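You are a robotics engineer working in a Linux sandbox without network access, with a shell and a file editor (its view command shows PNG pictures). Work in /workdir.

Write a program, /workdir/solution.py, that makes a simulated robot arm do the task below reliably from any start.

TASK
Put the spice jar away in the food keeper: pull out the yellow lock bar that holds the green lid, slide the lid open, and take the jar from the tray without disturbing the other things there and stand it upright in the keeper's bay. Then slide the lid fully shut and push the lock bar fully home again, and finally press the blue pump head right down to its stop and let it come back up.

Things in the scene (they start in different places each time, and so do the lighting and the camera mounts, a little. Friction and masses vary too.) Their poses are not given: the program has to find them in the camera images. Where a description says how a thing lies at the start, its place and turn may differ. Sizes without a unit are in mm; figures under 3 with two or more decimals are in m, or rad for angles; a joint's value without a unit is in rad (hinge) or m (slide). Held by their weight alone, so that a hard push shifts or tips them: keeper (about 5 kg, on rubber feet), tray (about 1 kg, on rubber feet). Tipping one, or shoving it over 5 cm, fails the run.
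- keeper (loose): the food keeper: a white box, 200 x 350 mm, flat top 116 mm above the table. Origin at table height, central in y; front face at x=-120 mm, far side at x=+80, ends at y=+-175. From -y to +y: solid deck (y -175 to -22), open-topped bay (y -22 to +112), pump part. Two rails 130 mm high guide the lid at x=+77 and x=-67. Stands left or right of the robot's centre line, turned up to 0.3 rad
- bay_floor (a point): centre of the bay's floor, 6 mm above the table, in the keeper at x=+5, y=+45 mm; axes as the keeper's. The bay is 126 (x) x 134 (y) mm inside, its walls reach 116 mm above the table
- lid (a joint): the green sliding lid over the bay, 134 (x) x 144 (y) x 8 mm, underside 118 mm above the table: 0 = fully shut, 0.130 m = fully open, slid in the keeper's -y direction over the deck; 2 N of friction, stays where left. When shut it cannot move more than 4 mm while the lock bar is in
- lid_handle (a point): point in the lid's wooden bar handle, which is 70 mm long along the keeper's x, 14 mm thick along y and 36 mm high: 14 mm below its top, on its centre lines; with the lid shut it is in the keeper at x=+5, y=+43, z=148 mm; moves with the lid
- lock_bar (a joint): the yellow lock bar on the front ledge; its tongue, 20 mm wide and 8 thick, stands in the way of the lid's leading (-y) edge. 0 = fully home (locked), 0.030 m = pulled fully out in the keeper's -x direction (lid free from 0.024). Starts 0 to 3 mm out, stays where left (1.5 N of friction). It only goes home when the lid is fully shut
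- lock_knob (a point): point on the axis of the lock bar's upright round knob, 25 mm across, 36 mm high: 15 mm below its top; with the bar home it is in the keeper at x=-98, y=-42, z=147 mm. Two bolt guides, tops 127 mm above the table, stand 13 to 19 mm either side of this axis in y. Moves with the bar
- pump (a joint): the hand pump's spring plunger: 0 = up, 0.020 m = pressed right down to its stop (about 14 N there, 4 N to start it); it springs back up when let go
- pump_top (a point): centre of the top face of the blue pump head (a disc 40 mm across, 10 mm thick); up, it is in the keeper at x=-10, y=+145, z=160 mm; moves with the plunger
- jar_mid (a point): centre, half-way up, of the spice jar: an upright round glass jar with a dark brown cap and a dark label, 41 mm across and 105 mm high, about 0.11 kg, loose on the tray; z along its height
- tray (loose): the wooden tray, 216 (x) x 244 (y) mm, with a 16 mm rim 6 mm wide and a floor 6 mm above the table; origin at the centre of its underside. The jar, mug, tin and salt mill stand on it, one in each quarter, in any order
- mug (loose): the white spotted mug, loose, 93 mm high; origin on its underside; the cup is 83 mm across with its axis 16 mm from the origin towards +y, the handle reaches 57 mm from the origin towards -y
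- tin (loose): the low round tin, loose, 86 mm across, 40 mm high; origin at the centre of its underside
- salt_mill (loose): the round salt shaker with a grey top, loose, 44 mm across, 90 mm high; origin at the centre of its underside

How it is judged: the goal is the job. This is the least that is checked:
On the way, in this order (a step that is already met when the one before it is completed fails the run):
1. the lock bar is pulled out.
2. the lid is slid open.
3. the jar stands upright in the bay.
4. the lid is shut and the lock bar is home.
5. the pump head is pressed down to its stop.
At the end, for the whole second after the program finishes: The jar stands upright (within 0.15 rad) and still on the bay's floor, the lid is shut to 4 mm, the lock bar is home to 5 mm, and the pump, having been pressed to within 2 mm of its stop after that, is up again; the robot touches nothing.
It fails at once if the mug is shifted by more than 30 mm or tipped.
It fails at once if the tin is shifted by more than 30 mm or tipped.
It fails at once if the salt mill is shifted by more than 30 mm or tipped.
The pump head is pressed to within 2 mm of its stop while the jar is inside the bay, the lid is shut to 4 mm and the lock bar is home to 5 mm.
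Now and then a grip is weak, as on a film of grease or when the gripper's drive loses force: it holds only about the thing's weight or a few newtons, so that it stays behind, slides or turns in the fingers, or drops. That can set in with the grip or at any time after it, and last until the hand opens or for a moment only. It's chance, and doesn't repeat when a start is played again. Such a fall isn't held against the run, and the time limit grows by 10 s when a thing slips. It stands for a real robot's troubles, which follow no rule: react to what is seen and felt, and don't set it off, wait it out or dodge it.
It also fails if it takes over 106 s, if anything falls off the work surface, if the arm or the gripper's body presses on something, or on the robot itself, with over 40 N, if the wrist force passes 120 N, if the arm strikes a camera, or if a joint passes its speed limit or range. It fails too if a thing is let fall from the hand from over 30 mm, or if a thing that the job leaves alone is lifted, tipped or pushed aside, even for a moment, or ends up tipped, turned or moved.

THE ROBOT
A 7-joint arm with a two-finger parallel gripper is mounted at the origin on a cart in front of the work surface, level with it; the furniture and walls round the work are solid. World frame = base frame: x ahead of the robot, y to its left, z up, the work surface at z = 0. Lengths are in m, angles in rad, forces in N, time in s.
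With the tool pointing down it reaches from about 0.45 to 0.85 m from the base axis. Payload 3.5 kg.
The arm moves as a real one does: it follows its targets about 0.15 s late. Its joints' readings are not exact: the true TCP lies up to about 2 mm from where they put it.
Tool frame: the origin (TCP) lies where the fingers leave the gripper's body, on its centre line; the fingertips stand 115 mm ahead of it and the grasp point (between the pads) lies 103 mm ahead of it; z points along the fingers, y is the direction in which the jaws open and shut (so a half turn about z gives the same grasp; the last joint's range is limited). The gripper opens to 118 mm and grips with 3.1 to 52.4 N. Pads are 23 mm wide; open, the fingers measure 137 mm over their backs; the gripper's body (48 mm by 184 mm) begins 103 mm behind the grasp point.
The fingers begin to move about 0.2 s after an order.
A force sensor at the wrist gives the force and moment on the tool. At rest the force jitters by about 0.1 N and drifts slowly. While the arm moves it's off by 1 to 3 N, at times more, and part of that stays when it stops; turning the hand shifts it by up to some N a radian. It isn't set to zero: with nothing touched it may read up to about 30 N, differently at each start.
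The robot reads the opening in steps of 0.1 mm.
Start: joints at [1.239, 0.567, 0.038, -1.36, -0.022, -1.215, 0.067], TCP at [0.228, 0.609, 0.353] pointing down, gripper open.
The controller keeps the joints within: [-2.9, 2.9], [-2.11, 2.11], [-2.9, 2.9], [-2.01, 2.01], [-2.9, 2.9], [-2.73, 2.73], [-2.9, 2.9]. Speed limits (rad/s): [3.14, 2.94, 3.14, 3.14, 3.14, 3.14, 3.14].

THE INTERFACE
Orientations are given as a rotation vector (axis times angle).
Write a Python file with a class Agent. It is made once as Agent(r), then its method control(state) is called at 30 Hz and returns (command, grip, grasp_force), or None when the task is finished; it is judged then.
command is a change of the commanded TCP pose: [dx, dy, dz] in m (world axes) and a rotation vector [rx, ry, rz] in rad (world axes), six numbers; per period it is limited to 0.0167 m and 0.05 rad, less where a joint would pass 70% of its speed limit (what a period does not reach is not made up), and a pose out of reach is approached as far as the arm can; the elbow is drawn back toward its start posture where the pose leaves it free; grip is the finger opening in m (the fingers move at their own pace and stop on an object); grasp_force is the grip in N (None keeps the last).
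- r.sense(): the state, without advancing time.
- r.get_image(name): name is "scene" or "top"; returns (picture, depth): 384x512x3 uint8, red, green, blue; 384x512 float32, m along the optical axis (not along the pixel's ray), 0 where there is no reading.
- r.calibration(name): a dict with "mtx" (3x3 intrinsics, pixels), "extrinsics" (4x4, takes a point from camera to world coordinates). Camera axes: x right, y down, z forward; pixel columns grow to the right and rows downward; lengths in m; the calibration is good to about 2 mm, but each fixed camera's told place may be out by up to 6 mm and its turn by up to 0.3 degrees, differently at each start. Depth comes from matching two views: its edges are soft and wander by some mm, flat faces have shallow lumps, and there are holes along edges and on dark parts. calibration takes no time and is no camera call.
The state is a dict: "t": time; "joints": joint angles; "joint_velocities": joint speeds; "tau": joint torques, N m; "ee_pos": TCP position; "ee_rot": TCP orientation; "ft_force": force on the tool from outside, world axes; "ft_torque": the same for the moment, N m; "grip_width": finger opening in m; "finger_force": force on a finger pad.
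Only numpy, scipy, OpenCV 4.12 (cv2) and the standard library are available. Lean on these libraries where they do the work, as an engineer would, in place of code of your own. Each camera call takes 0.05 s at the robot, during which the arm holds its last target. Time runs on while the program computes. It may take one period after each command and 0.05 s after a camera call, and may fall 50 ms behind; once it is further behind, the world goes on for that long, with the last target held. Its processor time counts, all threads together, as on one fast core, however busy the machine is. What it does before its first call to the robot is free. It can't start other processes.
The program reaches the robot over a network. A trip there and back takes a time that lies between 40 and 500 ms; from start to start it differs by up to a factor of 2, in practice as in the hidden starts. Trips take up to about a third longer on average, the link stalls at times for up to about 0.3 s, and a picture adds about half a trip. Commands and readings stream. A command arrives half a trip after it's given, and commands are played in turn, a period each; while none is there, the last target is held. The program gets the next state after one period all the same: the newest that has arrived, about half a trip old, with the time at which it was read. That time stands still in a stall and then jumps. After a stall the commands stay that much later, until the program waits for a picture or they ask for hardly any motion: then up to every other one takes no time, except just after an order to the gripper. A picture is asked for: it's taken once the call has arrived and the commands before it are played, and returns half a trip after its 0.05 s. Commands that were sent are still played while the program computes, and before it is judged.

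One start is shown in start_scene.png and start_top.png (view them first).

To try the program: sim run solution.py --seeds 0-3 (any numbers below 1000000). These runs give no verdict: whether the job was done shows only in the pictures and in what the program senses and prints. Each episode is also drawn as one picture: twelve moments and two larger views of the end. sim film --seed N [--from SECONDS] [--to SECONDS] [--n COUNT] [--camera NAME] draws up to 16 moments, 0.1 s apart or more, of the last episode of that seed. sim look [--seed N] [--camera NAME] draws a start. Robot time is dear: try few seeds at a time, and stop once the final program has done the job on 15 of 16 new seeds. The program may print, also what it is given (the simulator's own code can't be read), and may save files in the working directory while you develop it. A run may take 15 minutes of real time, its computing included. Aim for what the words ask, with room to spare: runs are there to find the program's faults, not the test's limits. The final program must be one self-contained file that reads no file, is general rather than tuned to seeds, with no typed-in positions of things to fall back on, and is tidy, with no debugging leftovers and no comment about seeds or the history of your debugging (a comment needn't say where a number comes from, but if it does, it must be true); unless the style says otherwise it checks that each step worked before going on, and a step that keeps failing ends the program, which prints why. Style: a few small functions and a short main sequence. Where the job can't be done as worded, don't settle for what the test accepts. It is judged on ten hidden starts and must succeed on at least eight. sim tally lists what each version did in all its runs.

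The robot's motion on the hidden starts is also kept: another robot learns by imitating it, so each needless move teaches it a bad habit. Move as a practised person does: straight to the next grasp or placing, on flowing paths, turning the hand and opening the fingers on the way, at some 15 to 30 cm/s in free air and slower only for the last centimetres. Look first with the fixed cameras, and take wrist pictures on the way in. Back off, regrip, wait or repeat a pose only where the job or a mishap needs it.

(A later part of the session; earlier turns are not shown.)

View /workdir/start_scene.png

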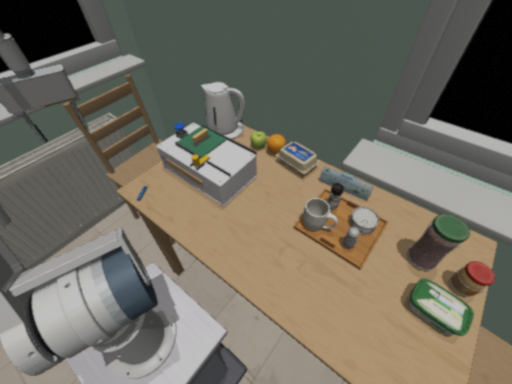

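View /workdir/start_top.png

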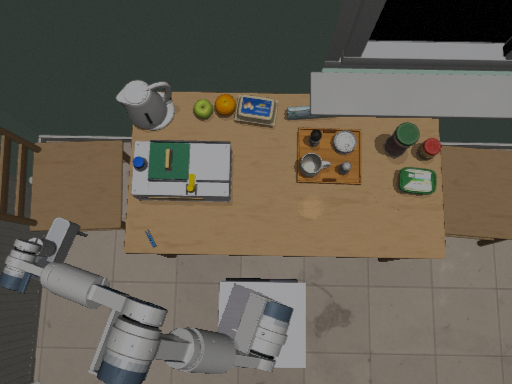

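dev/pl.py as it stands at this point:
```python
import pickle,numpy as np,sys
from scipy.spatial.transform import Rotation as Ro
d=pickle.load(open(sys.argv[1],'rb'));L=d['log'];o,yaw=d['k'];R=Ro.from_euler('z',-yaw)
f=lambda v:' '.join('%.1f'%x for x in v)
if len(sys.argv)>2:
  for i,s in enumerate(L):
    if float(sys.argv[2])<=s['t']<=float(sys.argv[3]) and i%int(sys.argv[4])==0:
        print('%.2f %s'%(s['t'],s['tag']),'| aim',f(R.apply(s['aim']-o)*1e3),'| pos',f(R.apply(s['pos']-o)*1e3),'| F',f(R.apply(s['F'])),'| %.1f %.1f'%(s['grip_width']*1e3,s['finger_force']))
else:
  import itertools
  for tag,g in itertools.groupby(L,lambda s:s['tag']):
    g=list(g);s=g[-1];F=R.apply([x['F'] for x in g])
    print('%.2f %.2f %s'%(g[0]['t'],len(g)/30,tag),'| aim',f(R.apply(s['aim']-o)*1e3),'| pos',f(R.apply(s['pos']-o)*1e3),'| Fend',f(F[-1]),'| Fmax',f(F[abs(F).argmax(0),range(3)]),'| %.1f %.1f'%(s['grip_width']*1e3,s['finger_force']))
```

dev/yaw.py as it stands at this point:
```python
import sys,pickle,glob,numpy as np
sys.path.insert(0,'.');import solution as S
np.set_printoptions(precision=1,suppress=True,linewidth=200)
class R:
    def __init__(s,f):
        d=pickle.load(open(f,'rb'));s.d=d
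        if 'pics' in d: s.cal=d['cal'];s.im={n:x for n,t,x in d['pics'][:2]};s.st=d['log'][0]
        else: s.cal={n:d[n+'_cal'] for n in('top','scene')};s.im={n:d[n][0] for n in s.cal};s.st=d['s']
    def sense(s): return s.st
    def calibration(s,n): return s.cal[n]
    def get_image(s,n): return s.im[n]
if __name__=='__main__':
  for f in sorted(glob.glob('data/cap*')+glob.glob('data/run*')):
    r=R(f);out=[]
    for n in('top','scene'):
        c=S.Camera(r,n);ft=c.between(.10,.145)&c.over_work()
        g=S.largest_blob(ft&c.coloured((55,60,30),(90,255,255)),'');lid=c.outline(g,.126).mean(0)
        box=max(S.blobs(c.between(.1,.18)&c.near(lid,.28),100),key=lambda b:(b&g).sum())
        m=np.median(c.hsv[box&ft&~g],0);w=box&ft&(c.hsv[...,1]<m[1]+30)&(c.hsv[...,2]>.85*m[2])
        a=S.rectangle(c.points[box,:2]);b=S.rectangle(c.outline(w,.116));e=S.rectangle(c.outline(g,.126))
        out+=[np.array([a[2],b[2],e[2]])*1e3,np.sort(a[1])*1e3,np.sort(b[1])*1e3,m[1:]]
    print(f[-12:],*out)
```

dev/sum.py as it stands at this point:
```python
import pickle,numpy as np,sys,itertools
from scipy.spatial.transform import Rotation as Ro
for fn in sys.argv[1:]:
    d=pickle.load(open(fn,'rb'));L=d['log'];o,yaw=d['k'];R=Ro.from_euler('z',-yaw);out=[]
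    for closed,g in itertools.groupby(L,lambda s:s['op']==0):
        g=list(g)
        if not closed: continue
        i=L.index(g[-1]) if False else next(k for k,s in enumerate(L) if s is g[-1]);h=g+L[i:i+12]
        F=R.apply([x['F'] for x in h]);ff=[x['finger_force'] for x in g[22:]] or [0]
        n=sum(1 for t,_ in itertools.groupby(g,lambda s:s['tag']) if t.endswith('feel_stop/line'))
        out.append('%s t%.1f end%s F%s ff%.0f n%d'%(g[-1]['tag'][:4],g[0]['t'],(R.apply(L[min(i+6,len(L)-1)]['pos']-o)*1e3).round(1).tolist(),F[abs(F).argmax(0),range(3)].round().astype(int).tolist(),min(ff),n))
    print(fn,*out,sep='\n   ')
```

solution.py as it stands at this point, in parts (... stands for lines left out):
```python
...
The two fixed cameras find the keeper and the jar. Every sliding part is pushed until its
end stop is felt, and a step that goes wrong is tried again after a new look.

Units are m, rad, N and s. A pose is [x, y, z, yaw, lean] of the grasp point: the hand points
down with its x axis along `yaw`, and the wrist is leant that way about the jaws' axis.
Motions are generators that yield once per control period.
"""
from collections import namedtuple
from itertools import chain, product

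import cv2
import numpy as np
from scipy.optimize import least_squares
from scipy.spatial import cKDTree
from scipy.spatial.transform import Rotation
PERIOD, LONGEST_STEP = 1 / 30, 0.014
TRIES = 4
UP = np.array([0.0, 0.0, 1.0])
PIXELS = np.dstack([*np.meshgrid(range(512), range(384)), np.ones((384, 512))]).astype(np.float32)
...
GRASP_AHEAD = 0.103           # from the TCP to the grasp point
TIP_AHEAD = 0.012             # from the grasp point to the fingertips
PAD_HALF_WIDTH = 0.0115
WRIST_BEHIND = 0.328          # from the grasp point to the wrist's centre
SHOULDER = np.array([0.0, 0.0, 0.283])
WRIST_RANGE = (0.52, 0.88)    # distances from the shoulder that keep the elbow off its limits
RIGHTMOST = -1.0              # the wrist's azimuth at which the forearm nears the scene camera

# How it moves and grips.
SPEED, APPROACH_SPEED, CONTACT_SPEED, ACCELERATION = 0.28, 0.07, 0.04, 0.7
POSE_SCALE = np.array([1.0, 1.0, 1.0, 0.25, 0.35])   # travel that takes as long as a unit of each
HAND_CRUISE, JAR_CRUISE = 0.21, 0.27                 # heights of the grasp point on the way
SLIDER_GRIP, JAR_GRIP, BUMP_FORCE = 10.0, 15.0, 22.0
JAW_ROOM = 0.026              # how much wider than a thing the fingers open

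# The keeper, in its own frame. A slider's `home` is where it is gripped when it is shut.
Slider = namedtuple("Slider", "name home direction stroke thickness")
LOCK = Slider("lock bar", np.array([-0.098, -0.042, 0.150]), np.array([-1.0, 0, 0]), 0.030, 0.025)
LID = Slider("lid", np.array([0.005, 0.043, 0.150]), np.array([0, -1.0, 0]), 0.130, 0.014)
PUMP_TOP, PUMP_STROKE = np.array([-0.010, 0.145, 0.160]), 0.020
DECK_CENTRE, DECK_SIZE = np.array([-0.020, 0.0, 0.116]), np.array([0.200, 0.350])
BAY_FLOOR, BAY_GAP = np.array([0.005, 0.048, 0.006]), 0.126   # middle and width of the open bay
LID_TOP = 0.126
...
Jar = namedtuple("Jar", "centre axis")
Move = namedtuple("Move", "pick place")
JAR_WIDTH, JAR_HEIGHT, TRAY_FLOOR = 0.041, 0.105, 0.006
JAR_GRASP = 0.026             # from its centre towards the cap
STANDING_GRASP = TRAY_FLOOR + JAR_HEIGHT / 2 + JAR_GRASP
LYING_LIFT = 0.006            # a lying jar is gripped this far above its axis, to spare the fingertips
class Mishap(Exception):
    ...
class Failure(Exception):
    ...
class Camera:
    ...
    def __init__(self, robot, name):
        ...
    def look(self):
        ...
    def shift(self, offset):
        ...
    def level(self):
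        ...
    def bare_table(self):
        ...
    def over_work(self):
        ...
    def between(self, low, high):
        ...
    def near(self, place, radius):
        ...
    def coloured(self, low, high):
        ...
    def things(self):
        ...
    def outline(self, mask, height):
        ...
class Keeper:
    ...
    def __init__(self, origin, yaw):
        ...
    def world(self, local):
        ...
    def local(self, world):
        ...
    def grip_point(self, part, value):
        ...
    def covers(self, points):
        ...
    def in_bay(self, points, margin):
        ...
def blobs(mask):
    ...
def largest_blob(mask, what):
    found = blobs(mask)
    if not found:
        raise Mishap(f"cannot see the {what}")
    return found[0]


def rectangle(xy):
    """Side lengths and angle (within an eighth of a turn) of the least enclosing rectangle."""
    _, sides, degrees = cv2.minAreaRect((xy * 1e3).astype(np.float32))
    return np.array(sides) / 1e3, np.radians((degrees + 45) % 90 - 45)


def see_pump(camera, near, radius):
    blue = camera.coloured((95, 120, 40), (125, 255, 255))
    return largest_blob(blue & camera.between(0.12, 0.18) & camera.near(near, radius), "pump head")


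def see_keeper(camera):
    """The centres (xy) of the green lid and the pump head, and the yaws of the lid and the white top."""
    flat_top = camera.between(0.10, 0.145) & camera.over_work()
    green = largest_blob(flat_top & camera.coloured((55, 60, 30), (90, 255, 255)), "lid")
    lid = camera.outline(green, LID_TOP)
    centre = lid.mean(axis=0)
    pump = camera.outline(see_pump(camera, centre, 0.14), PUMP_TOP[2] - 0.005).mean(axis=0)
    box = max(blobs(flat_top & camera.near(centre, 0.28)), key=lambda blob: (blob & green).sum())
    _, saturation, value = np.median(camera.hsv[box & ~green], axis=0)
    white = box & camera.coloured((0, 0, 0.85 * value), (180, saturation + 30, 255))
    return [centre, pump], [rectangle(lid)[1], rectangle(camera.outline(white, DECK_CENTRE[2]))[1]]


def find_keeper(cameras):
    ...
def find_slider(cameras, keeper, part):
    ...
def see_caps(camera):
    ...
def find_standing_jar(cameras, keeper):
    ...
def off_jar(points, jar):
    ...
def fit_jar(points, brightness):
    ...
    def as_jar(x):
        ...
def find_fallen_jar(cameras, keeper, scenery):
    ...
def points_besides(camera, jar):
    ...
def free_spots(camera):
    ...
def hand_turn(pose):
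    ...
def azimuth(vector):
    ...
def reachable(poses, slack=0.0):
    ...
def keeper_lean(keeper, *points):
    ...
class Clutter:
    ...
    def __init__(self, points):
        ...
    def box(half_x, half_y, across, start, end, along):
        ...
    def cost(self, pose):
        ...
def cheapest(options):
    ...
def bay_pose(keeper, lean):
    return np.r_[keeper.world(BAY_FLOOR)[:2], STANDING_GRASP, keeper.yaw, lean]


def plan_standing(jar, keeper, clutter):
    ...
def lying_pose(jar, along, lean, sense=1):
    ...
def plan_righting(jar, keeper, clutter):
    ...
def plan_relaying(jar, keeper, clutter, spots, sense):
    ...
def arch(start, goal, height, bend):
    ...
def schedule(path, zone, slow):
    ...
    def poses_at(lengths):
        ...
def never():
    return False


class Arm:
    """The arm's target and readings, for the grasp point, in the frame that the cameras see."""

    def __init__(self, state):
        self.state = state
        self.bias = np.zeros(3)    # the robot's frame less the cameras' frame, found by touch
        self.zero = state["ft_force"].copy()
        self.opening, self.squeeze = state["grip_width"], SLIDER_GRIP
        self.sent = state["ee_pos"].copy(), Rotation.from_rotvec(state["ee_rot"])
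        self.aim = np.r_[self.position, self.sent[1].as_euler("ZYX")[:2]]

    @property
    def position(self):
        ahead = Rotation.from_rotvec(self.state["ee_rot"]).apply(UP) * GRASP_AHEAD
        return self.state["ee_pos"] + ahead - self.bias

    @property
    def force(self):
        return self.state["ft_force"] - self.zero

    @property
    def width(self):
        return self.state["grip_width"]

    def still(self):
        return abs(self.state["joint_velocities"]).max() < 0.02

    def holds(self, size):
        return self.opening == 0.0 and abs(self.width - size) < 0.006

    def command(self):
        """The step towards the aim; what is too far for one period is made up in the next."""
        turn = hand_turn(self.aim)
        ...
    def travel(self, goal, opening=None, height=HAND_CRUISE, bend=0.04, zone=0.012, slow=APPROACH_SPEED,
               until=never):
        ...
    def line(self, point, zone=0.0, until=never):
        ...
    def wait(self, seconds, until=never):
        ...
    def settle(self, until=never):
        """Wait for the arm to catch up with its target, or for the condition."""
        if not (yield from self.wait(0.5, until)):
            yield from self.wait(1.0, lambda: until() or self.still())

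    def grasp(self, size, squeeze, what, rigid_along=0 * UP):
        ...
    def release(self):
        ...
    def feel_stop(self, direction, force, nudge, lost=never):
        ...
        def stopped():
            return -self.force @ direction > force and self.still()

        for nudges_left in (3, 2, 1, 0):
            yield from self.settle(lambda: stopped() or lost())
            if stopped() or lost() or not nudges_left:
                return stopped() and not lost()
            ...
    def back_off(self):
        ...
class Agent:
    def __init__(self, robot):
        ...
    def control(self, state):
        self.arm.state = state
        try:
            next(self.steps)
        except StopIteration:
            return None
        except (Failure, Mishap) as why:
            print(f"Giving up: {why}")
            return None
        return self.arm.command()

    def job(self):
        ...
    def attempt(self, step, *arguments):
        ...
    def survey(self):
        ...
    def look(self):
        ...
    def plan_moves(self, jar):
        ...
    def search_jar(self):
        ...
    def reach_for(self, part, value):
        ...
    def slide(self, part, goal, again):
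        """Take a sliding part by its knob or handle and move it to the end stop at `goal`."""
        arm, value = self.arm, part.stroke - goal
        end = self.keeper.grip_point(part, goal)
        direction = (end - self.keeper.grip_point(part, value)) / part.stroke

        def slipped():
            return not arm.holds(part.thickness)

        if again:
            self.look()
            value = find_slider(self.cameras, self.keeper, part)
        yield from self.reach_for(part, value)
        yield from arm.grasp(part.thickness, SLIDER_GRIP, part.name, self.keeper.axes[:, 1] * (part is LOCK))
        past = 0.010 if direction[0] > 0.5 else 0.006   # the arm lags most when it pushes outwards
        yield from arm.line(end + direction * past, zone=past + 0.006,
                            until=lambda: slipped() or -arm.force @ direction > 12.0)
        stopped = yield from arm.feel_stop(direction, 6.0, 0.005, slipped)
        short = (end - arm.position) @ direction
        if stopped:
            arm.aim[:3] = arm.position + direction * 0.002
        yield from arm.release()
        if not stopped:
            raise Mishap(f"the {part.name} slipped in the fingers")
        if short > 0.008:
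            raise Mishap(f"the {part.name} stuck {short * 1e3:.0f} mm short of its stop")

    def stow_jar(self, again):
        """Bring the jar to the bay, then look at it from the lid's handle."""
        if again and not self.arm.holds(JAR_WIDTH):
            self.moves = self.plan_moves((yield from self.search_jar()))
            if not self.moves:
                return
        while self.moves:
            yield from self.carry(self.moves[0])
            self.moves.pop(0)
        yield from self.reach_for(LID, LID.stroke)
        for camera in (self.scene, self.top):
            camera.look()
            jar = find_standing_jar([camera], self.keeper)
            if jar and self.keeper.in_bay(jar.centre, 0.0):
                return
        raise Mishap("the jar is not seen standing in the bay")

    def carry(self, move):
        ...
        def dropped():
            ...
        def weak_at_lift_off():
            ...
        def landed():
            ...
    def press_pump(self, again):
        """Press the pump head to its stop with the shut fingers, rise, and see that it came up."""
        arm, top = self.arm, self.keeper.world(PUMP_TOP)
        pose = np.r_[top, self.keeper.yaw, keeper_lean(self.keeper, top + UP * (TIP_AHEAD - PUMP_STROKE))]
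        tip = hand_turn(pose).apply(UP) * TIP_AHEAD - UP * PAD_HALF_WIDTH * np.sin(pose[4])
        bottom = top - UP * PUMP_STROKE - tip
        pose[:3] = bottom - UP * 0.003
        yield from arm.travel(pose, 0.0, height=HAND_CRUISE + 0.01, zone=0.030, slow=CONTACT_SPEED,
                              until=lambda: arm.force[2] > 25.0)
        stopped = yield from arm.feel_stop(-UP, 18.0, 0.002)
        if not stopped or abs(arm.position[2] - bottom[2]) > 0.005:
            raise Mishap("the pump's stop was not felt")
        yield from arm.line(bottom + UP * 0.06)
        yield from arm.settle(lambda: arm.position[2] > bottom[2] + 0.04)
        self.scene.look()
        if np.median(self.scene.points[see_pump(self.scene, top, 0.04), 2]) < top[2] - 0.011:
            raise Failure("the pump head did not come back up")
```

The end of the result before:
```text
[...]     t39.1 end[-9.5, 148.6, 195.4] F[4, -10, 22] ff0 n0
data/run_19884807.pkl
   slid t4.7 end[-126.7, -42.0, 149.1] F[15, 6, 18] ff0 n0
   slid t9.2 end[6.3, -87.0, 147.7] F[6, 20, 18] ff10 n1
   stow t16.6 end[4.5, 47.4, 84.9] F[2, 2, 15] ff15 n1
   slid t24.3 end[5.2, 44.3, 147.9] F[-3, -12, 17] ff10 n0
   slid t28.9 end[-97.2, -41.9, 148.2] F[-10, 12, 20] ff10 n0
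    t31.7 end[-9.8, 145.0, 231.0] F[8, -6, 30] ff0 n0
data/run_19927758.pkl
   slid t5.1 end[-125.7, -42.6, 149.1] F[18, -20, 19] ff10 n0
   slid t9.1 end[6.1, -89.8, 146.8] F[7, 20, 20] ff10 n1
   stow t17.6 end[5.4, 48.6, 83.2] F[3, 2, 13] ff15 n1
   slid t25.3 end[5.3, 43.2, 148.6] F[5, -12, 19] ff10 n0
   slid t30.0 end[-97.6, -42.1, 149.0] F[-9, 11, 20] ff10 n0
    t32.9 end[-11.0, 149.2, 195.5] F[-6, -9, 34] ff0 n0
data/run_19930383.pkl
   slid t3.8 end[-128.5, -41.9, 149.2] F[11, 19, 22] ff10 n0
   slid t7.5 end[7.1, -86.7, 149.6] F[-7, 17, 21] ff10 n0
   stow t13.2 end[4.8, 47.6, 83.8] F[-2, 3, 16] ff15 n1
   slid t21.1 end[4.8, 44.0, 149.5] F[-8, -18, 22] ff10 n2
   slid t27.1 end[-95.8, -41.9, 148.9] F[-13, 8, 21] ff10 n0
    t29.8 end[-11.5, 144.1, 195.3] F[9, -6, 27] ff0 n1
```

```bash
cd /workdir; python3 dev/pl.py data/run_19877409.pkl 10.2 15 3;echo; python3 dev/pl.py data/run_19930383.pkl 22 26 3; echo;python3 dev/pl.py data/run_19927758.pkl 10.5 13.6 3; python3 dev/pl.py data/run_19864007.pkl 30.4 35 3; python3 - <<'E'
import pickle,cv2,numpy as np
d=pickle.load(open('data/run_19884807.pkl','rb'))
r=lambda p:p[2][0][60:300,90:450,::-1]
cv2.imwrite('pics/a.png',cv2.resize(np.hstack([r(p) for p in d['pics'][2:4]]),None,fx=2.3,fy=2.3,interpolation=cv2.INTER_CUBIC))
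E
```

View /workdir/pics/a.png

```text
10.24 slide/line | aim 5.0 40.6 150.0 | pos 5.7 43.2 151.2 | F 0.4 1.4 3.6 | 14.0 10.0
10.35 slide/line | aim 5.0 33.2 150.0 | pos 5.7 43.2 151.2 | F 0.4 1.7 4.1 | 14.0 10.0
10.43 slide/line | aim 5.0 18.1 150.0 | pos 5.7 43.2 151.2 | F 0.4 1.9 4.4 | 14.0 10.0
10.50 slide/line | aim 5.0 -4.1 150.0 | pos 5.7 43.2 151.2 | F 0.5 2.2 4.8 | 14.0 10.0
10.65 slide/line | aim 5.0 -31.5 150.0 | pos 5.5 41.1 150.9 | F 6.8 3.1 18.5 | 14.0 10.0
10.71 slide/line | aim 5.0 -54.9 150.0 | pos 5.1 38.6 150.6 | F 6.2 3.7 18.1 | 14.0 10.0
10.78 slide/line | aim 5.0 -71.3 150.0 | pos 5.1 31.3 150.3 | F 2.6 4.3 18.1 | 14.0 10.0
10.93 slide/line | aim 5.0 -80.3 150.0 | pos 5.3 5.5 150.2 | F 2.2 5.0 18.6 | 14.0 10.0
11.01 slide/line | aim 5.0 -84.9 150.0 | pos 5.4 -12.5 150.2 | F 2.6 3.8 18.0 | 14.0 10.0
11.13 slide/line | aim 5.0 -88.9 150.0 | pos 5.6 -43.0 149.7 | F 1.0 3.5 17.1 | 14.0 10.0
11.22 slide/line | aim 5.0 -91.1 150.0 | pos 5.5 -61.1 149.4 | F 2.4 2.7 18.9 | 14.0 10.0
11.35 slide/line | aim 5.0 -93.0 150.0 | pos 5.6 -76.3 149.3 | F 3.5 2.1 17.8 | 14.0 10.0
11.43 slide/feel_stop/settle/wait | aim 5.0 -93.0 150.0 | pos 5.6 -80.8 149.4 | F 3.8 1.5 16.0 | 14.0 10.0
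11.48 slide/feel_stop/settle/wait | aim 5.0 -93.0 150.0 | pos 5.7 -83.3 149.4 | F 4.2 1.6 15.3 | 14.0 10.0
11.65 slide/feel_stop/settle/wait | aim 5.0 -93.0 150.0 | pos 5.5 -86.5 149.1 | F 3.1 9.7 18.3 | 14.0 10.0
11.73 slide/feel_stop/settle/wait | aim 5.0 -93.0 150.0 | pos 5.3 -86.6 148.5 | F 2.4 12.1 19.3 | 14.0 10.0
11.83 slide/feel_stop/settle/wait | aim 5.0 -93.0 150.0 | pos 5.2 -86.6 147.9 | F 1.0 14.1 18.9 | 14.0 10.0
11.95 slide/feel_stop/settle/wait | aim 5.0 -93.0 150.0 | pos 5.3 -86.6 147.2 | F -1.0 15.2 19.0 | 14.0 10.0
12.05 slide/feel_stop/settle/wait | aim 5.0 -93.0 150.0 | pos 5.5 -86.6 146.6 | F -2.1 15.8 19.0 | 14.0 9.9
12.14 slide/feel_stop/settle/wait | aim 5.0 -93.0 150.0 | pos 5.7 -86.6 146.2 | F -3.2 16.7 18.2 | 14.0 9.9
12.24 slide/feel_stop/settle/wait | aim 5.0 -93.0 150.0 | pos 5.7 -86.6 146.2 | F -3.7 16.5 15.6 | 14.0 9.9
12.31 slide/feel_stop/settle/wait | aim 5.0 -93.0 150.0 | pos 5.6 -86.6 146.3 | F -3.0 15.5 13.9 | 14.0 9.9
12.43 slide/feel_stop/settle/wait | aim 5.0 -93.0 150.0 | pos 5.6 -86.6 146.3 | F -1.7 14.2 12.1 | 14.0 10.0
12.54 slide/feel_stop/settle/wait | aim 5.0 -93.0 150.0 | pos 5.6 -86.6 146.3 | F -0.8 13.0 10.8 | 14.0 10.0
12.63 slide/feel_stop/settle/wait | aim 5.0 -93.0 150.0 | pos 5.6 -86.6 146.3 | F 0.1 12.2 9.8 | 14.0 10.0
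12.70 slide/feel_stop/settle/wait | aim 5.0 -93.0 150.0 | pos 5.6 -86.6 146.3 | F 0.8 11.6 9.0 | 14.0 10.0
12.85 slide/feel_stop/settle/wait | aim 5.0 -93.0 150.0 | pos 5.5 -86.6 146.3 | F 0.3 12.1 9.4 | 14.0 10.0
12.95 slide/feel_stop/line | aim 5.0 -94.6 150.0 | pos 5.5 -86.6 146.3 | F 0.4 12.1 9.6 | 14.0 10.0
13.06 slide/feel_stop/line | aim 5.0 -97.9 150.0 | pos 5.5 -86.6 146.3 | F 0.4 12.1 9.6 | 14.0 10.0
13.14 slide/feel_stop/settle/wait | aim 5.0 -98.0 150.0 | pos 5.5 -86.6 146.3 | F 0.3 12.0 9.5 | 14.0 10.0
13.25 slide/feel_stop/settle/wait | aim 5.0 -98.0 150.0 | pos 5.5 -86.6 146.3 | F 0.3 12.3 9.6 | 14.0 10.0
13.32 slide/feel_stop/settle/wait | aim 5.0 -98.0 150.0 | pos 5.5 -86.6 146.2 | F -1.8 16.9 14.2 | 14.1 9.9
13.43 slide/feel_stop/settle/wait | aim 5.0 -98.0 150.0 | pos 5.5 -87.4 145.8 | F 1.7 19.0 20.0 | 15.6 9.9
13.52 slide/feel_stop/settle/wait | aim 5.0 -98.0 150.0 | pos 5.4 -88.0 145.5 | F 2.1 19.7 19.5 | 16.8 9.8
13.60 slide/feel_stop/settle/wait | aim 5.0 -98.0 150.0 | pos 5.4 -88.4 145.3 | F 1.4 19.7 20.1 | 17.5 9.8
13.73 slide/feel_stop/settle/wait | aim 5.0 -98.0 150.0 | pos 5.4 -88.8 145.3 | F -1.2 19.7 14.4 | 18.4 9.9
13.85 slide/feel_stop/settle/wait | aim 5.0 -98.0 150.0 | pos 5.5 -89.2 145.4 | F -2.8 20.1 12.1 | 19.3 9.9
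13.95 slide/feel_stop/settle/wait | aim 5.0 -98.0 150.0 | pos 5.5 -89.6 145.4 | F -4.3 20.0 9.7 | 19.8 9.9
14.05 slide/release/wait | aim 5.0 -98.0 150.0 | pos 5.5 -89.6 145.4 | F -3.2 19.9 11.0 | 19.8 9.9
14.11 slide/release/wait | aim 5.0 -98.0 150.0 | pos 5.5 -89.4 145.4 | F -3.1 20.0 10.6 | 19.7 9.9
14.23 slide/release/wait | aim 5.0 -98.0 150.0 | pos 5.5 -89.3 145.4 | F -3.0 19.9 10.6 | 19.4 9.9
14.32 slide/release/wait | aim 5.0 -98.0 150.0 | pos 5.5 -89.2 145.4 | F -2.7 20.0 10.5 | 19.3 9.9
14.41 slide/release/wait | aim 5.0 -98.0 150.0 | pos 5.5 -89.2 145.4 | F -2.5 20.1 10.5 | 19.1 9.9
14.53 back_off/line | aim 5.0 -98.0 152.3 | pos 5.4 -93.1 145.7 | F 0.2 -0.2 0.0 | 28.5 0.0
14.62 back_off/line | aim 5.0 -98.0 159.7 | pos 4.1 -95.9 146.2 | F 0.3 -0.3 0.2 | 42.9 0.0
14.72 back_off/line | aim 5.0 -98.0 174.9 | pos 4.0 -97.0 147.6 | F 0.6 0.0 0.8 | 45.7 0.0
14.81 back_off/line | aim 5.0 -98.0 196.5 | pos 4.5 -97.3 149.0 | F 0.3 -0.1 0.1 | 46.0 0.0
14.93 back_off/line | aim 5.0 -98.0 214.6 | pos 5.0 -97.7 150.5 | F 0.1 0.1 -0.2 | 46.2 0.0

22.01 slide/grasp | aim 5.0 -87.0 150.0 | pos 5.4 -87.0 151.3 | F 0.1 -0.3 0.2 | 39.7 0.0
22.09 slide/grasp | aim 5.0 -87.0 150.0 | pos 5.4 -87.2 151.3 | F 0.2 -0.4 -0.1 | 27.3 0.0
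22.22 slide/line | aim 5.0 -85.8 150.0 | pos 5.4 -86.5 151.1 | F -0.4 3.3 8.3 | 14.0 10.0
22.32 slide/line | aim 5.0 -80.7 150.0 | pos 5.4 -86.5 151.1 | F -0.3 2.7 8.9 | 14.0 10.0
22.43 slide/line | aim 5.0 -67.9 150.0 | pos 5.4 -86.5 151.0 | F -0.3 2.7 8.9 | 14.0 10.0
22.52 slide/line | aim 5.0 -48.1 150.0 | pos 5.4 -86.5 151.0 | F -0.3 2.6 8.9 | 14.0 10.0
22.63 slide/line | aim 5.0 -21.7 150.0 | pos 5.4 -86.3 151.0 | F 1.1 -3.4 16.6 | 14.0 10.0
22.73 slide/line | aim 5.0 3.9 150.0 | pos 5.3 -81.8 150.9 | F 0.7 -4.9 20.1 | 14.1 10.0
22.82 slide/line | aim 5.0 22.7 150.0 | pos 5.3 -70.2 150.7 | F -2.9 -4.0 21.7 | 14.1 10.0
22.89 slide/line | aim 5.0 34.5 150.0 | pos 5.1 -56.7 150.7 | F -2.6 -4.6 18.4 | 14.1 10.0
23.02 slide/line | aim 5.0 39.8 150.0 | pos 4.9 -27.5 150.5 | F -5.0 -5.4 19.2 | 14.3 10.0
23.12 slide/line | aim 5.0 43.8 150.0 | pos 4.9 -3.1 150.1 | F -4.5 -3.1 19.5 | 14.1 10.0
23.23 slide/line | aim 5.0 46.6 150.0 | pos 4.9 17.2 149.9 | F -6.2 -3.2 20.7 | 14.1 10.0
23.32 slide/line | aim 5.0 48.6 150.0 | pos 4.8 25.8 149.9 | F -5.5 -2.4 20.3 | 14.1 10.0
23.43 slide/feel_stop/settle/wait | aim 5.0 49.0 150.0 | pos 4.7 31.9 149.9 | F -6.2 -2.5 20.0 | 14.1 10.0
23.52 slide/feel_stop/settle/wait | aim 5.0 49.0 150.0 | pos 4.7 35.7 149.9 | F -6.5 -2.4 20.0 | 14.1 10.0
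23.62 slide/feel_stop/settle/wait | aim 5.0 49.0 150.0 | pos 4.7 38.3 149.9 | F -6.7 -2.7 19.4 | 14.1 10.0
23.73 slide/feel_stop/settle/wait | aim 5.0 49.0 150.0 | pos 4.6 39.9 149.9 | F -7.0 -2.2 19.6 | 14.1 10.0
23.78 slide/feel_stop/settle/wait | aim 5.0 49.0 150.0 | pos 4.6 40.2 149.9 | F -6.9 -2.2 19.3 | 14.1 10.0
23.92 slide/feel_stop/line | aim 5.0 49.6 150.0 | pos 4.6 40.3 149.9 | F -6.8 -2.4 19.1 | 14.1 10.0
24.02 slide/feel_stop/line | aim 5.0 53.3 150.0 | pos 4.6 40.3 149.9 | F -6.9 -2.4 19.0 | 14.1 10.0
24.10 slide/feel_stop/settle/wait | aim 5.0 54.0 150.0 | pos 4.6 40.3 149.9 | F -6.9 -2.4 19.0 | 14.1 10.0
24.21 slide/feel_stop/settle/wait | aim 5.0 54.0 150.0 | pos 4.6 40.6 149.9 | F -6.9 -2.9 18.3 | 14.1 10.0
24.32 slide/feel_stop/settle/wait | aim 5.0 54.0 150.0 | pos 4.6 42.8 149.9 | F -7.5 -2.9 18.8 | 14.1 10.0
24.42 slide/feel_stop/settle/wait | aim 5.0 54.0 150.0 | pos 4.6 43.8 149.9 | F -7.2 -4.9 20.1 | 14.1 9.9
24.51 slide/feel_stop/settle/wait | aim 5.0 54.0 150.0 | pos 4.6 43.8 149.9 | F -7.0 -5.7 19.7 | 14.1 9.9
24.62 slide/feel_stop/line | aim 5.0 54.6 150.0 | pos 4.6 43.8 149.9 | F -6.9 -5.7 19.5 | 14.1 10.0
24.73 slide/feel_stop/line | aim 5.0 58.3 150.0 | pos 4.6 43.8 149.9 | F -7.0 -5.7 19.4 | 14.1 10.0
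24.82 slide/feel_stop/settle/wait | aim 5.0 59.0 150.0 | pos 4.6 43.7 149.9 | F -7.0 -5.7 19.5 | 14.1 10.0
24.89 slide/feel_stop/settle/wait | aim 5.0 59.0 150.0 | pos 4.6 43.8 149.9 | F -7.2 -6.0 19.3 | 14.1 10.0
25.03 slide/feel_stop/settle/wait | aim 5.0 59.0 150.0 | pos 4.6 44.0 149.8 | F -4.2 -15.2 17.6 | 14.3 9.9
25.13 slide/release/wait | aim 4.7 46.0 149.6 | pos 4.7 44.0 149.5 | F -3.6 -17.4 17.6 | 14.3 9.9
25.21 slide/release/wait | aim 4.7 46.0 149.6 | pos 4.8 44.1 149.5 | F -4.5 -17.9 19.0 | 14.3 9.8
25.32 slide/release/wait | aim 4.7 46.0 149.6 | pos 4.8 44.0 149.5 | F -4.6 -17.8 18.8 | 14.3 9.8
25.43 slide/release/wait | aim 4.7 46.0 149.6 | pos 5.2 43.7 149.1 | F -6.8 1.7 19.2 | 14.1 10.0
25.52 slide/reach_for/travel | aim 4.7 46.0 150.8 | pos 6.2 43.0 148.1 | F 0.1 -0.1 -0.1 | 19.1 0.0
25.63 slide/reach_for/travel | aim 4.7 46.0 155.9 | pos 5.3 42.2 147.2 | F 0.5 -0.8 -0.3 | 37.3 0.0
25.68 slide/reach_for/travel | aim 4.7 46.0 168.6 | pos 5.1 42.9 147.4 | F 0.2 -0.5 -0.3 | 39.1 0.0
25.82 slide/reach_for/travel | aim 2.3 44.4 183.7 | pos 4.9 44.9 149.1 | F 0.6 -0.7 -0.4 | 40.1 0.0
25.89 slide/reach_for/travel | aim -5.5 39.2 195.3 | pos 5.1 45.4 150.8 | F -0.1 -0.3 -0.3 | 40.3 0.0

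10.51 slide/line | aim 5.0 -78.5 150.0 | pos 5.6 21.6 149.4 | F 4.8 2.0 -1.5 | 14.0 10.0
10.62 slide/line | aim 5.0 -83.8 150.0 | pos 5.6 -1.7 149.4 | F 2.2 4.5 1.3 | 14.0 10.0
10.70 slide/line | aim 5.0 -87.8 150.0 | pos 5.6 -23.4 149.4 | F 3.0 4.3 3.3 | 14.0 10.0
10.82 slide/line | aim 5.0 -90.6 150.0 | pos 5.6 -52.7 149.4 | F 5.1 3.0 5.5 | 14.0 10.0
10.92 slide/line | aim 5.0 -92.6 150.0 | pos 5.6 -67.9 149.3 | F 4.8 2.1 6.7 | 14.0 10.0
11.02 slide/feel_stop/settle/wait | aim 5.0 -93.0 150.0 | pos 5.6 -77.6 149.3 | F 4.6 2.4 6.4 | 14.0 10.0
11.12 slide/feel_stop/settle/wait | aim 5.0 -93.0 150.0 | pos 5.6 -82.8 149.3 | F 3.7 1.9 4.9 | 14.0 10.0
11.18 slide/feel_stop/settle/wait | aim 5.0 -93.0 150.0 | pos 5.5 -85.0 149.4 | F 4.5 2.3 2.9 | 14.0 10.0
11.31 slide/feel_stop/settle/wait | aim 5.0 -93.0 150.0 | pos 5.6 -87.4 149.3 | F 3.4 7.7 5.8 | 14.0 10.0
11.40 slide/feel_stop/settle/wait | aim 5.0 -93.0 150.0 | pos 5.6 -87.5 149.3 | F 3.0 10.9 8.8 | 14.0 10.0
11.51 slide/feel_stop/settle/wait | aim 5.0 -93.0 150.0 | pos 5.7 -87.5 149.2 | F 2.2 12.5 16.2 | 14.0 10.0
11.62 slide/feel_stop/settle/wait | aim 5.0 -93.0 150.0 | pos 5.6 -87.5 148.9 | F 1.0 13.4 19.0 | 14.1 10.0
11.72 slide/feel_stop/settle/wait | aim 5.0 -93.0 150.0 | pos 5.7 -87.5 148.7 | F 0.3 14.2 18.0 | 14.1 10.0
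11.82 slide/feel_stop/settle/wait | aim 5.0 -93.0 150.0 | pos 5.7 -87.5 148.4 | F -0.4 14.6 18.1 | 14.1 10.0
11.91 slide/feel_stop/settle/wait | aim 5.0 -93.0 150.0 | pos 5.8 -87.5 148.2 | F -1.2 15.5 19.5 | 14.1 10.0
12.02 slide/feel_stop/settle/wait | aim 5.0 -93.0 150.0 | pos 5.9 -87.5 148.0 | F -2.1 15.8 18.2 | 14.1 10.0
12.12 slide/feel_stop/settle/wait | aim 5.0 -93.0 150.0 | pos 6.1 -87.5 147.8 | F -2.1 16.4 17.3 | 14.1 10.0
12.17 slide/feel_stop/settle/wait | aim 5.0 -93.0 150.0 | pos 6.1 -87.5 147.7 | F -3.1 16.8 18.4 | 14.1 9.9
12.30 slide/feel_stop/settle/wait | aim 5.0 -93.0 150.0 | pos 6.1 -87.6 147.7 | F -4.8 17.5 12.3 | 14.1 9.9
12.41 slide/feel_stop/settle/wait | aim 5.0 -93.0 150.0 | pos 6.1 -87.5 147.8 | F -3.5 16.5 12.5 | 14.1 10.0
12.53 slide/feel_stop/line | aim 5.0 -93.6 150.0 | pos 6.1 -87.5 147.8 | F -2.8 15.8 11.9 | 14.1 10.0
12.62 slide/feel_stop/line | aim 5.0 -97.3 150.0 | pos 6.1 -87.5 147.7 | F -2.6 15.5 11.6 | 14.1 10.0
12.72 slide/feel_stop/settle/wait | aim 5.0 -98.0 150.0 | pos 6.1 -87.5 147.7 | F -2.3 15.2 11.1 | 14.1 10.0
12.82 slide/feel_stop/settle/wait | aim 5.0 -98.0 150.0 | pos 6.1 -87.5 147.8 | F -1.8 14.8 10.8 | 14.1 10.0
12.93 slide/feel_stop/settle/wait | aim 5.0 -98.0 150.0 | pos 6.1 -87.5 147.7 | F -3.2 17.9 13.7 | 14.1 9.9
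12.98 slide/feel_stop/settle/wait | aim 5.0 -98.0 150.0 | pos 6.1 -87.8 147.6 | F -1.8 19.4 16.8 | 14.6 9.9
13.12 slide/feel_stop/settle/wait | aim 5.0 -98.0 150.0 | pos 6.0 -88.7 147.3 | F 1.7 19.6 18.7 | 16.3 9.9
13.19 slide/feel_stop/settle/wait | aim 5.0 -98.0 150.0 | pos 6.0 -89.0 147.2 | F 1.8 19.6 19.5 | 16.8 9.9
13.32 slide/feel_stop/settle/wait | aim 5.0 -98.0 150.0 | pos 6.0 -89.3 147.0 | F 1.2 19.4 19.4 | 17.5 9.9
13.42 slide/release/wait | aim 6.0 -91.4 147.0 | pos 6.0 -89.5 146.9 | F 1.3 19.1 17.5 | 17.9 9.9
13.53 slide/release/wait | aim 6.0 -91.4 147.0 | pos 6.1 -89.7 146.8 | F 0.1 19.7 19.1 | 18.4 9.9
13.59 slide/release/wait | aim 6.0 -91.4 147.0 | pos 6.1 -89.8 146.8 | F -0.6 19.4 18.4 | 18.7 9.9
30.40 press_pump/travel | aim -34.3 90.0 218.0 | pos -84.8 -33.0 204.7 | F -0.5 -1.1 0.6 | 50.7 0.0
30.56 press_pump/travel | aim -23.5 114.4 212.9 | pos -70.1 -2.9 220.1 | F -1.5 0.5 -0.5 | 23.7 0.0
30.64 press_pump/travel | aim -15.7 132.1 204.4 | pos -61.1 17.6 222.8 | F -1.0 -0.3 -1.0 | 6.2 0.0
30.74 press_pump/travel | aim -11.4 141.8 193.5 | pos -49.9 42.8 223.6 | F 0.9 -0.4 -0.2 | 0.7 0.0
30.83 press_pump/travel | aim -10.0 145.0 181.6 | pos -39.3 66.2 223.1 | F -1.2 -0.8 -0.6 | 0.4 0.0
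30.93 press_pump/travel | aim -10.0 145.0 175.1 | pos -28.0 91.5 220.4 | F 0.9 0.2 0.3 | 0.4 0.0
31.06 press_pump/travel | aim -10.0 145.0 171.1 | pos -16.3 118.2 211.5 | F 0.4 1.1 -0.3 | 0.4 0.0
31.14 press_pump/travel | aim -10.0 145.0 167.1 | pos -11.2 129.8 203.0 | F 1.7 1.4 0.3 | 0.4 0.0
31.24 press_pump/travel | aim -10.0 145.0 163.1 | pos -9.9 136.3 191.3 | F 0.6 -0.2 -0.1 | 0.4 0.0
31.35 press_pump/travel | aim -10.0 145.0 159.1 | pos -9.2 141.2 181.3 | F 1.0 0.6 -0.7 | 0.4 0.0
31.45 press_pump/travel | aim -10.0 145.0 155.1 | pos -8.1 144.5 177.3 | F 0.6 0.5 0.4 | 0.4 0.0
31.52 press_pump/travel | aim -10.0 145.0 152.0 | pos -7.4 146.1 175.0 | F 1.1 0.6 0.5 | 0.4 0.0
31.61 press_pump/travel | aim -10.0 145.0 150.0 | pos -7.7 146.2 171.1 | F 1.3 0.7 4.5 | 0.4 2.2
31.76 press_pump/feel_stop/settle/wait | aim -10.0 145.0 149.0 | pos -7.8 146.2 164.5 | F 2.6 0.4 7.0 | 0.4 3.8
31.84 press_pump/feel_stop/settle/wait | aim -10.0 145.0 149.0 | pos -7.8 146.2 161.4 | F 2.3 1.0 9.2 | 0.4 4.6
31.90 press_pump/feel_stop/settle/wait | aim -10.0 145.0 149.0 | pos -7.8 146.3 159.2 | F 1.9 -0.1 9.7 | 0.4 5.1
32.05 press_pump/feel_stop/settle/wait | aim -10.0 145.0 149.0 | pos -7.8 146.3 155.3 | F 1.6 -0.3 12.5 | 0.4 6.1
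32.16 press_pump/feel_stop/settle/wait | aim -10.0 145.0 149.0 | pos -7.8 146.3 153.8 | F 2.2 -0.2 13.3 | 0.4 6.4
32.24 press_pump/feel_stop/settle/wait | aim -10.0 145.0 149.0 | pos -7.8 146.3 153.5 | F 2.1 -0.8 13.1 | 0.4 6.5
32.33 press_pump/feel_stop/line | aim -10.0 145.0 147.1 | pos -7.8 146.4 153.4 | F 2.5 -1.1 13.4 | 0.4 6.5
32.46 press_pump/feel_stop/settle/wait | aim -10.0 145.0 147.0 | pos -7.8 146.4 153.3 | F 2.9 -1.4 13.5 | 0.4 6.5
32.52 press_pump/feel_stop/settle/wait | aim -10.0 145.0 147.0 | pos -7.9 146.4 153.3 | F 3.2 -1.7 13.5 | 0.4 6.5
32.66 press_pump/feel_stop/settle/wait | aim -10.0 145.0 147.0 | pos -7.9 146.4 152.9 | F 3.3 -2.6 13.8 | 0.4 6.6
32.74 press_pump/line | aim -10.0 145.0 148.1 | pos -7.9 146.4 152.4 | F 2.9 -2.6 18.8 | 0.4 9.2
32.84 press_pump/line | aim -10.0 145.0 153.3 | pos -7.9 146.4 152.4 | F 2.8 -3.3 20.0 | 0.4 9.9
32.95 press_pump/line | aim -10.0 145.0 166.1 | pos -7.8 146.4 152.3 | F 2.5 -3.8 19.9 | 0.4 9.9
33.02 press_pump/line | aim -10.0 145.0 185.3 | pos -7.9 146.5 152.4 | F 2.5 -4.1 20.1 | 0.4 9.9
33.10 press_pump/line | aim -10.0 145.0 201.1 | pos -7.9 146.5 152.3 | F 2.5 -4.9 20.2 | 0.4 9.9
33.23 press_pump/line | aim -10.0 145.0 209.4 | pos -8.0 146.4 152.4 | F 7.3 -1.8 16.3 | 0.4 8.1
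33.35 press_pump/line | aim -10.0 145.0 212.0 | pos -8.5 146.3 161.3 | F 9.4 1.3 8.7 | 0.4 4.3
33.46 press_pump/settle/wait | aim -10.0 145.0 212.0 | pos -12.0 145.9 177.9 | F 1.2 1.4 1.2 | 0.4 0.0
33.51 press_pump/settle/wait | aim -10.0 145.0 212.0 | pos -13.4 146.2 185.5 | F 1.3 0.7 1.6 | 0.4 0.0
```

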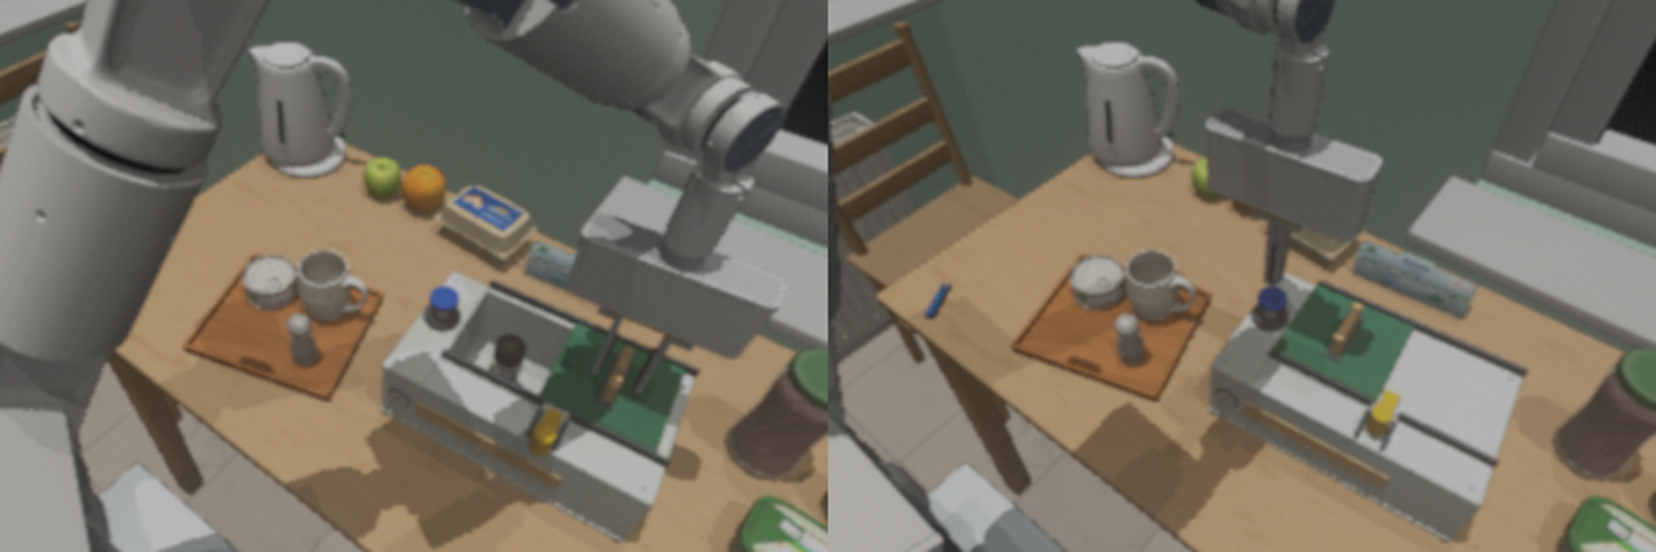

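```bash
cd /workdir; python3 - <<'E'
s=open('solution.py').read()
def rep(a,b):
    global s
    assert s.count(a)==1,a
    s=s.replace(a,b)
a=s.index("    def __init__(self, state):");b=s.index("    @property\n    def position")
s=s[:a]+'''    def __init__(self, state):
        self.state = state
        self.bias = np.zeros(3)    # the robot's frame less the cameras' frame, found by touch
        self.zero = state["ft_force"].copy()
        self.opening, self.squeeze = state["grip_width"], SLIDER_GRIP
        self.sent = state["ee_pos"].copy(), Rotation.from_rotvec(state["ee_rot"])
        self.aim = np.r_[self.position, self.sent[1].as_euler("ZYX")[:2]]
        self.trail, self.velocity = deque([state], maxlen=3), np.zeros(3)

    def read(self, state):
        if state["t"] > self.state["t"]:
            self.velocity = (state["ee_pos"] - self.trail[0]["ee_pos"]) / (state["t"] - self.trail[0]["t"])
            self.trail.append(state)
        self.state = state

'''+s[b:]
rep("import namedtuple","import deque, namedtuple")
rep('''    def still(self):
        return abs(self.state["joint_velocities"]).max() < 0.02

''','')
rep("until() or self.still())","until() or np.linalg.norm(self.velocity) < STILL)")
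rep("> force and self.still()","> force and self.velocity @ direction < STILL")
rep("return stopped() and not lost()","return stopped()")
rep("self.arm.state = state","self.arm.read(state)")
rep("POSE_SCALE =","STILL = 0.006                 # a hand slower than this has stopped\nPOSE_SCALE =")
rep("past = 0.010 if direction[0] > 0.5 else 0.006   # the arm lags most when it pushes outwards","past = 0.006 if goal else 0.010   # the arm yields, so aim past the stop; further when shutting")
rep("STANDING_GRASP, keeper.yaw, lean]","STANDING_GRASP - 0.001, keeper.yaw, lean]")
rep("bottom - UP * 0.003","bottom - UP * 0.0035")
rep('''def see_pump(camera, near, radius):
    blue = camera.coloured((95, 120, 40), (125, 255, 255))
    return largest_blob(blue & camera.between(0.12, 0.18) & camera.near(near, radius), "pump head")


''','')
rep('''    pump = camera.outline(see_pump(camera, centre, 0.14), PUMP_TOP[2] - 0.005).mean(axis=0)
''','''    blue = camera.coloured((95, 90, 40), (130, 255, 255)) & camera.between(0.13, 0.18)
    pump = camera.outline(largest_blob(blue & camera.near(centre, 0.14), "pump head"), PUMP_TOP[2] - 0.005)
''')
rep("return [centre, pump], [rectangle(lid)[1], rectangle(camera.outline(white, DECK_CENTRE[2]))[1]]",
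"deck = camera.outline(white, DECK_CENTRE[2])\n    return [centre, pump.mean(axis=0)], [rectangle(lid)[1], rectangle(deck)[1]]")
rep('raise Mishap(f"cannot see the {what}")','raise Failure(f"cannot see the {what}")')
rep("except (Failure, Mishap) as why","except Failure as why")
rep('''        self.scene.look()
        if np.median(self.scene.points[see_pump(self.scene, top, 0.04), 2]) < top[2] - 0.011:
            raise Failure("the pump head did not come back up")
''','''        for camera in (self.scene, self.top):
            camera.look()
            if (camera.near(top, 0.02) & camera.between(top[2] - 0.009, top[2] + 0.009)).sum() >= 15:
                return
        raise Failure("the pump head is not seen back up")
''')
open('solution.py','w').write(s)
E
cat > dev/pump.py <<'E'
import sys,glob,numpy as np
sys.path[:0]=['.','dev'];import solution as S
from yaw import R
for f in sorted(glob.glob('data/run*')+glob.glob('old/run_1[89]*')):
    r=R(f);a=S.Agent(r);a.survey();n,t,x=r.d['pics'][-1];r.im[n]=x;c=a.scene;c.look();top=a.keeper.world(S.PUMP_TOP)
    print(f[-12:],(a.keeper.origin-r.d['k'][0]).round(4)*1e3 if r.d['k'] else 0,(c.near(top,.02)&c.between(.151,.169)).sum(),end=' | ')
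E
python3 dev/pump.py
cat > dev/slip.txt <<'E'

_B=Agent
class Agent(_B):
    done=0;on=False
    def control(s,st):
        out=super().control(st);a=s.arm
        if out is None: return out
        if not s.on and not s.done and round(s.keeper.origin[0],2)==.55 and 'slide/line' in s.log[-1]['tag'] and a.position@s.keeper.axes[:,0]<s.keeper.grip_point(LOCK,.003)@s.keeper.axes[:,0]: s.on=True;print('staged knob slip')
        if s.on and a.opening>0: s.on=False;s.done=1
        return (out[0],.029,out[2]) if s.on else out
E
mv data/run_* old/; cat solution.py dev/wrap.txt dev/slip.txt > dev/run.py; sim run dev/run.py --seeds 20,22,25 | grep -v drawn; python3 dev/sum.py data/run_*
```

```text
19861648.pkl [ 0.  -0.3  0. ] 51 | 19864007.pkl [-0.5 -0.1  0. ] 41 | 19877409.pkl [-0.  -0.4  0. ] 130 | 19884807.pkl [-0.4 -0.2  0. ] 98 | 19927758.pkl [-0.1 -0.4  0. ] 137 | 19930383.pkl [-0.2 -0.3  0. ] 57 | 18132828.pkl [0.3 0.2 0. ] 92 | 18137192.pkl [ 0.6 -0.8  0. ] 48 | 18143708.pkl [-0.4  0.3  0. ] 105 | 18365951.pkl [-0.3  0.4  0. ] 43 | 18388889.pkl [0.3 0.3 0. ] 42 | 18396850.pkl 0 56 | 18400057.pkl [-0.2 -0.2  0. ] 117 | 18406254.pkl [ 0.7 -0.2  0. ] 95 | 18462578.pkl [0.6 0.8 0. ] 124 | 19614846.pkl [-0.2 -0.3  0. ] 112 | 19629296.pkl [-0.3 -0.3  0. ] 131 | 19663400.pkl [-0.1  0.1  0. ] 48 | seed 20: ran (36.21 s, 0.41 s of it while the program computed)
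  peaks (forces smoothed over 0.04 s; joint_speed as a share of its limit): {'wrist_N': 26.82, 'joint_speed': 0.21}
  printed:
    plan [0.658 0.218 0.058] [0. 0. 1.] [[[0.66, 0.22, 0.08, 0.01, 0.08], [0.45, -0.19, 0.08, 0.01, 0.08]]]
    Done.
    /workdir/data/run_20060273.pkl keeper (array([ 0.441, -0.237,  0.   ]), np.float64(0.01)) bias [-0.   2.4  0. ] q4 -1.93
seed 22: ran (35.01 s, 0.45 s of it while the program computed)
  peaks (forces smoothed over 0.04 s; joint_speed as a share of its limit): {'wrist_N': 33.12, 'joint_speed': 0.27}
  printed:
    plan [0.393 0.165 0.058] [0. 0. 1.] [[[0.39, 0.17, 0.08, -0.61, 0.44], [0.54, -0.17, 0.08, 0.09, 0.44]]]
    Done.
    /workdir/data/run_20062498.pkl keeper (array([ 0.537, -0.218,  0.   ]), np.float64(0.09)) bias [-0.1  1.2  0. ] q4 -1.9
seed 25: ran (39.66 s, 0.51 s of it while the program computed)
  peaks (forces smoothed over 0.04 s; joint_speed as a share of its limit): {'wrist_N': 33.19, 'joint_speed': 0.19}
  printed:
    plan [ 0.474 -0.292  0.058] [0. 0. 1.] [[[0.47, -0.29, 0.08, -0.09, 0.0], [0.56, 0.2, 0.08, -0.09, 0.0]]]
    staged knob slip
    8.6 s: the lock bar slipped in the fingers
    Done.
    /workdir/data/run_20071090.pkl keeper (array([0.547, 0.149, 0.   ]), np.float64(-0.09)) bias [0.4 4.8 0. ] q4 -1.91
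3 run
data/run_20060273.pkl
   slid t5.3 end[-128.1, -41.9, 149.0] F[9, 20, 20] ff9 n0
   slid t9.5 end[5.2, -86.6, 147.6] F[8, 15, 20] ff10 n0
   stow t15.7 end[5.3, 47.8, 85.5] F[-2, 3, 19] ff15 n0
   slid t22.7 end[4.7, 46.6, 148.0] F[-7, -20, 19] ff10 n0
   slid t27.4 end[-97.1, -41.7, 149.9] F[-14, 16, 19] ff10 n1
    t30.8 end[-9.7, 148.3, 196.2] F[5, -11, 27] ff0 n0
data/run_20062498.pkl
   slid t5.2 end[-126.3, -42.0, 149.4] F[13, 9, 19] ff0 n0
   slid t9.4 end[5.7, -86.3, 149.3] F[5, 15, 18] ff10 n0
   stow t15.5 end[5.2, 47.4, 85.0] F[2, -2, 10] ff15 n0
   slid t22.8 end[5.0, 45.5, 148.0] F[-4, -21, 18] ff10 n0
   slid t27.4 end[-97.4, -41.9, 148.3] F[-10, 12, 18] ff10 n0
    t30.1 end[-11.7, 146.8, 193.2] F[-5, -3, 34] ff0 n0
data/run_20071090.pkl
   slid t4.0 end[-148.6, -42.1, 150.8] F[-2, 22, 23] ff0 n3
   slid t11.5 end[-128.2, -42.2, 149.3] F[10, 5, 20] ff10 n0
   slid t14.8 end[7.6, -86.7, 149.8] F[-7, 17, 20] ff10 n0
   stow t19.9 end[6.9, 48.1, 88.9] F[-6, -2, 34] ff9 n0
   slid t26.7 end[4.6, 44.0, 149.5] F[-9, -18, 21] ff10 n1
   slid t31.7 end[-96.0, -41.9, 149.0] F[-13, 8, 21] ff10 n0
    t34.5 end[-11.3, 144.2, 195.0] F[9, -6, 30] ff0 n1
```

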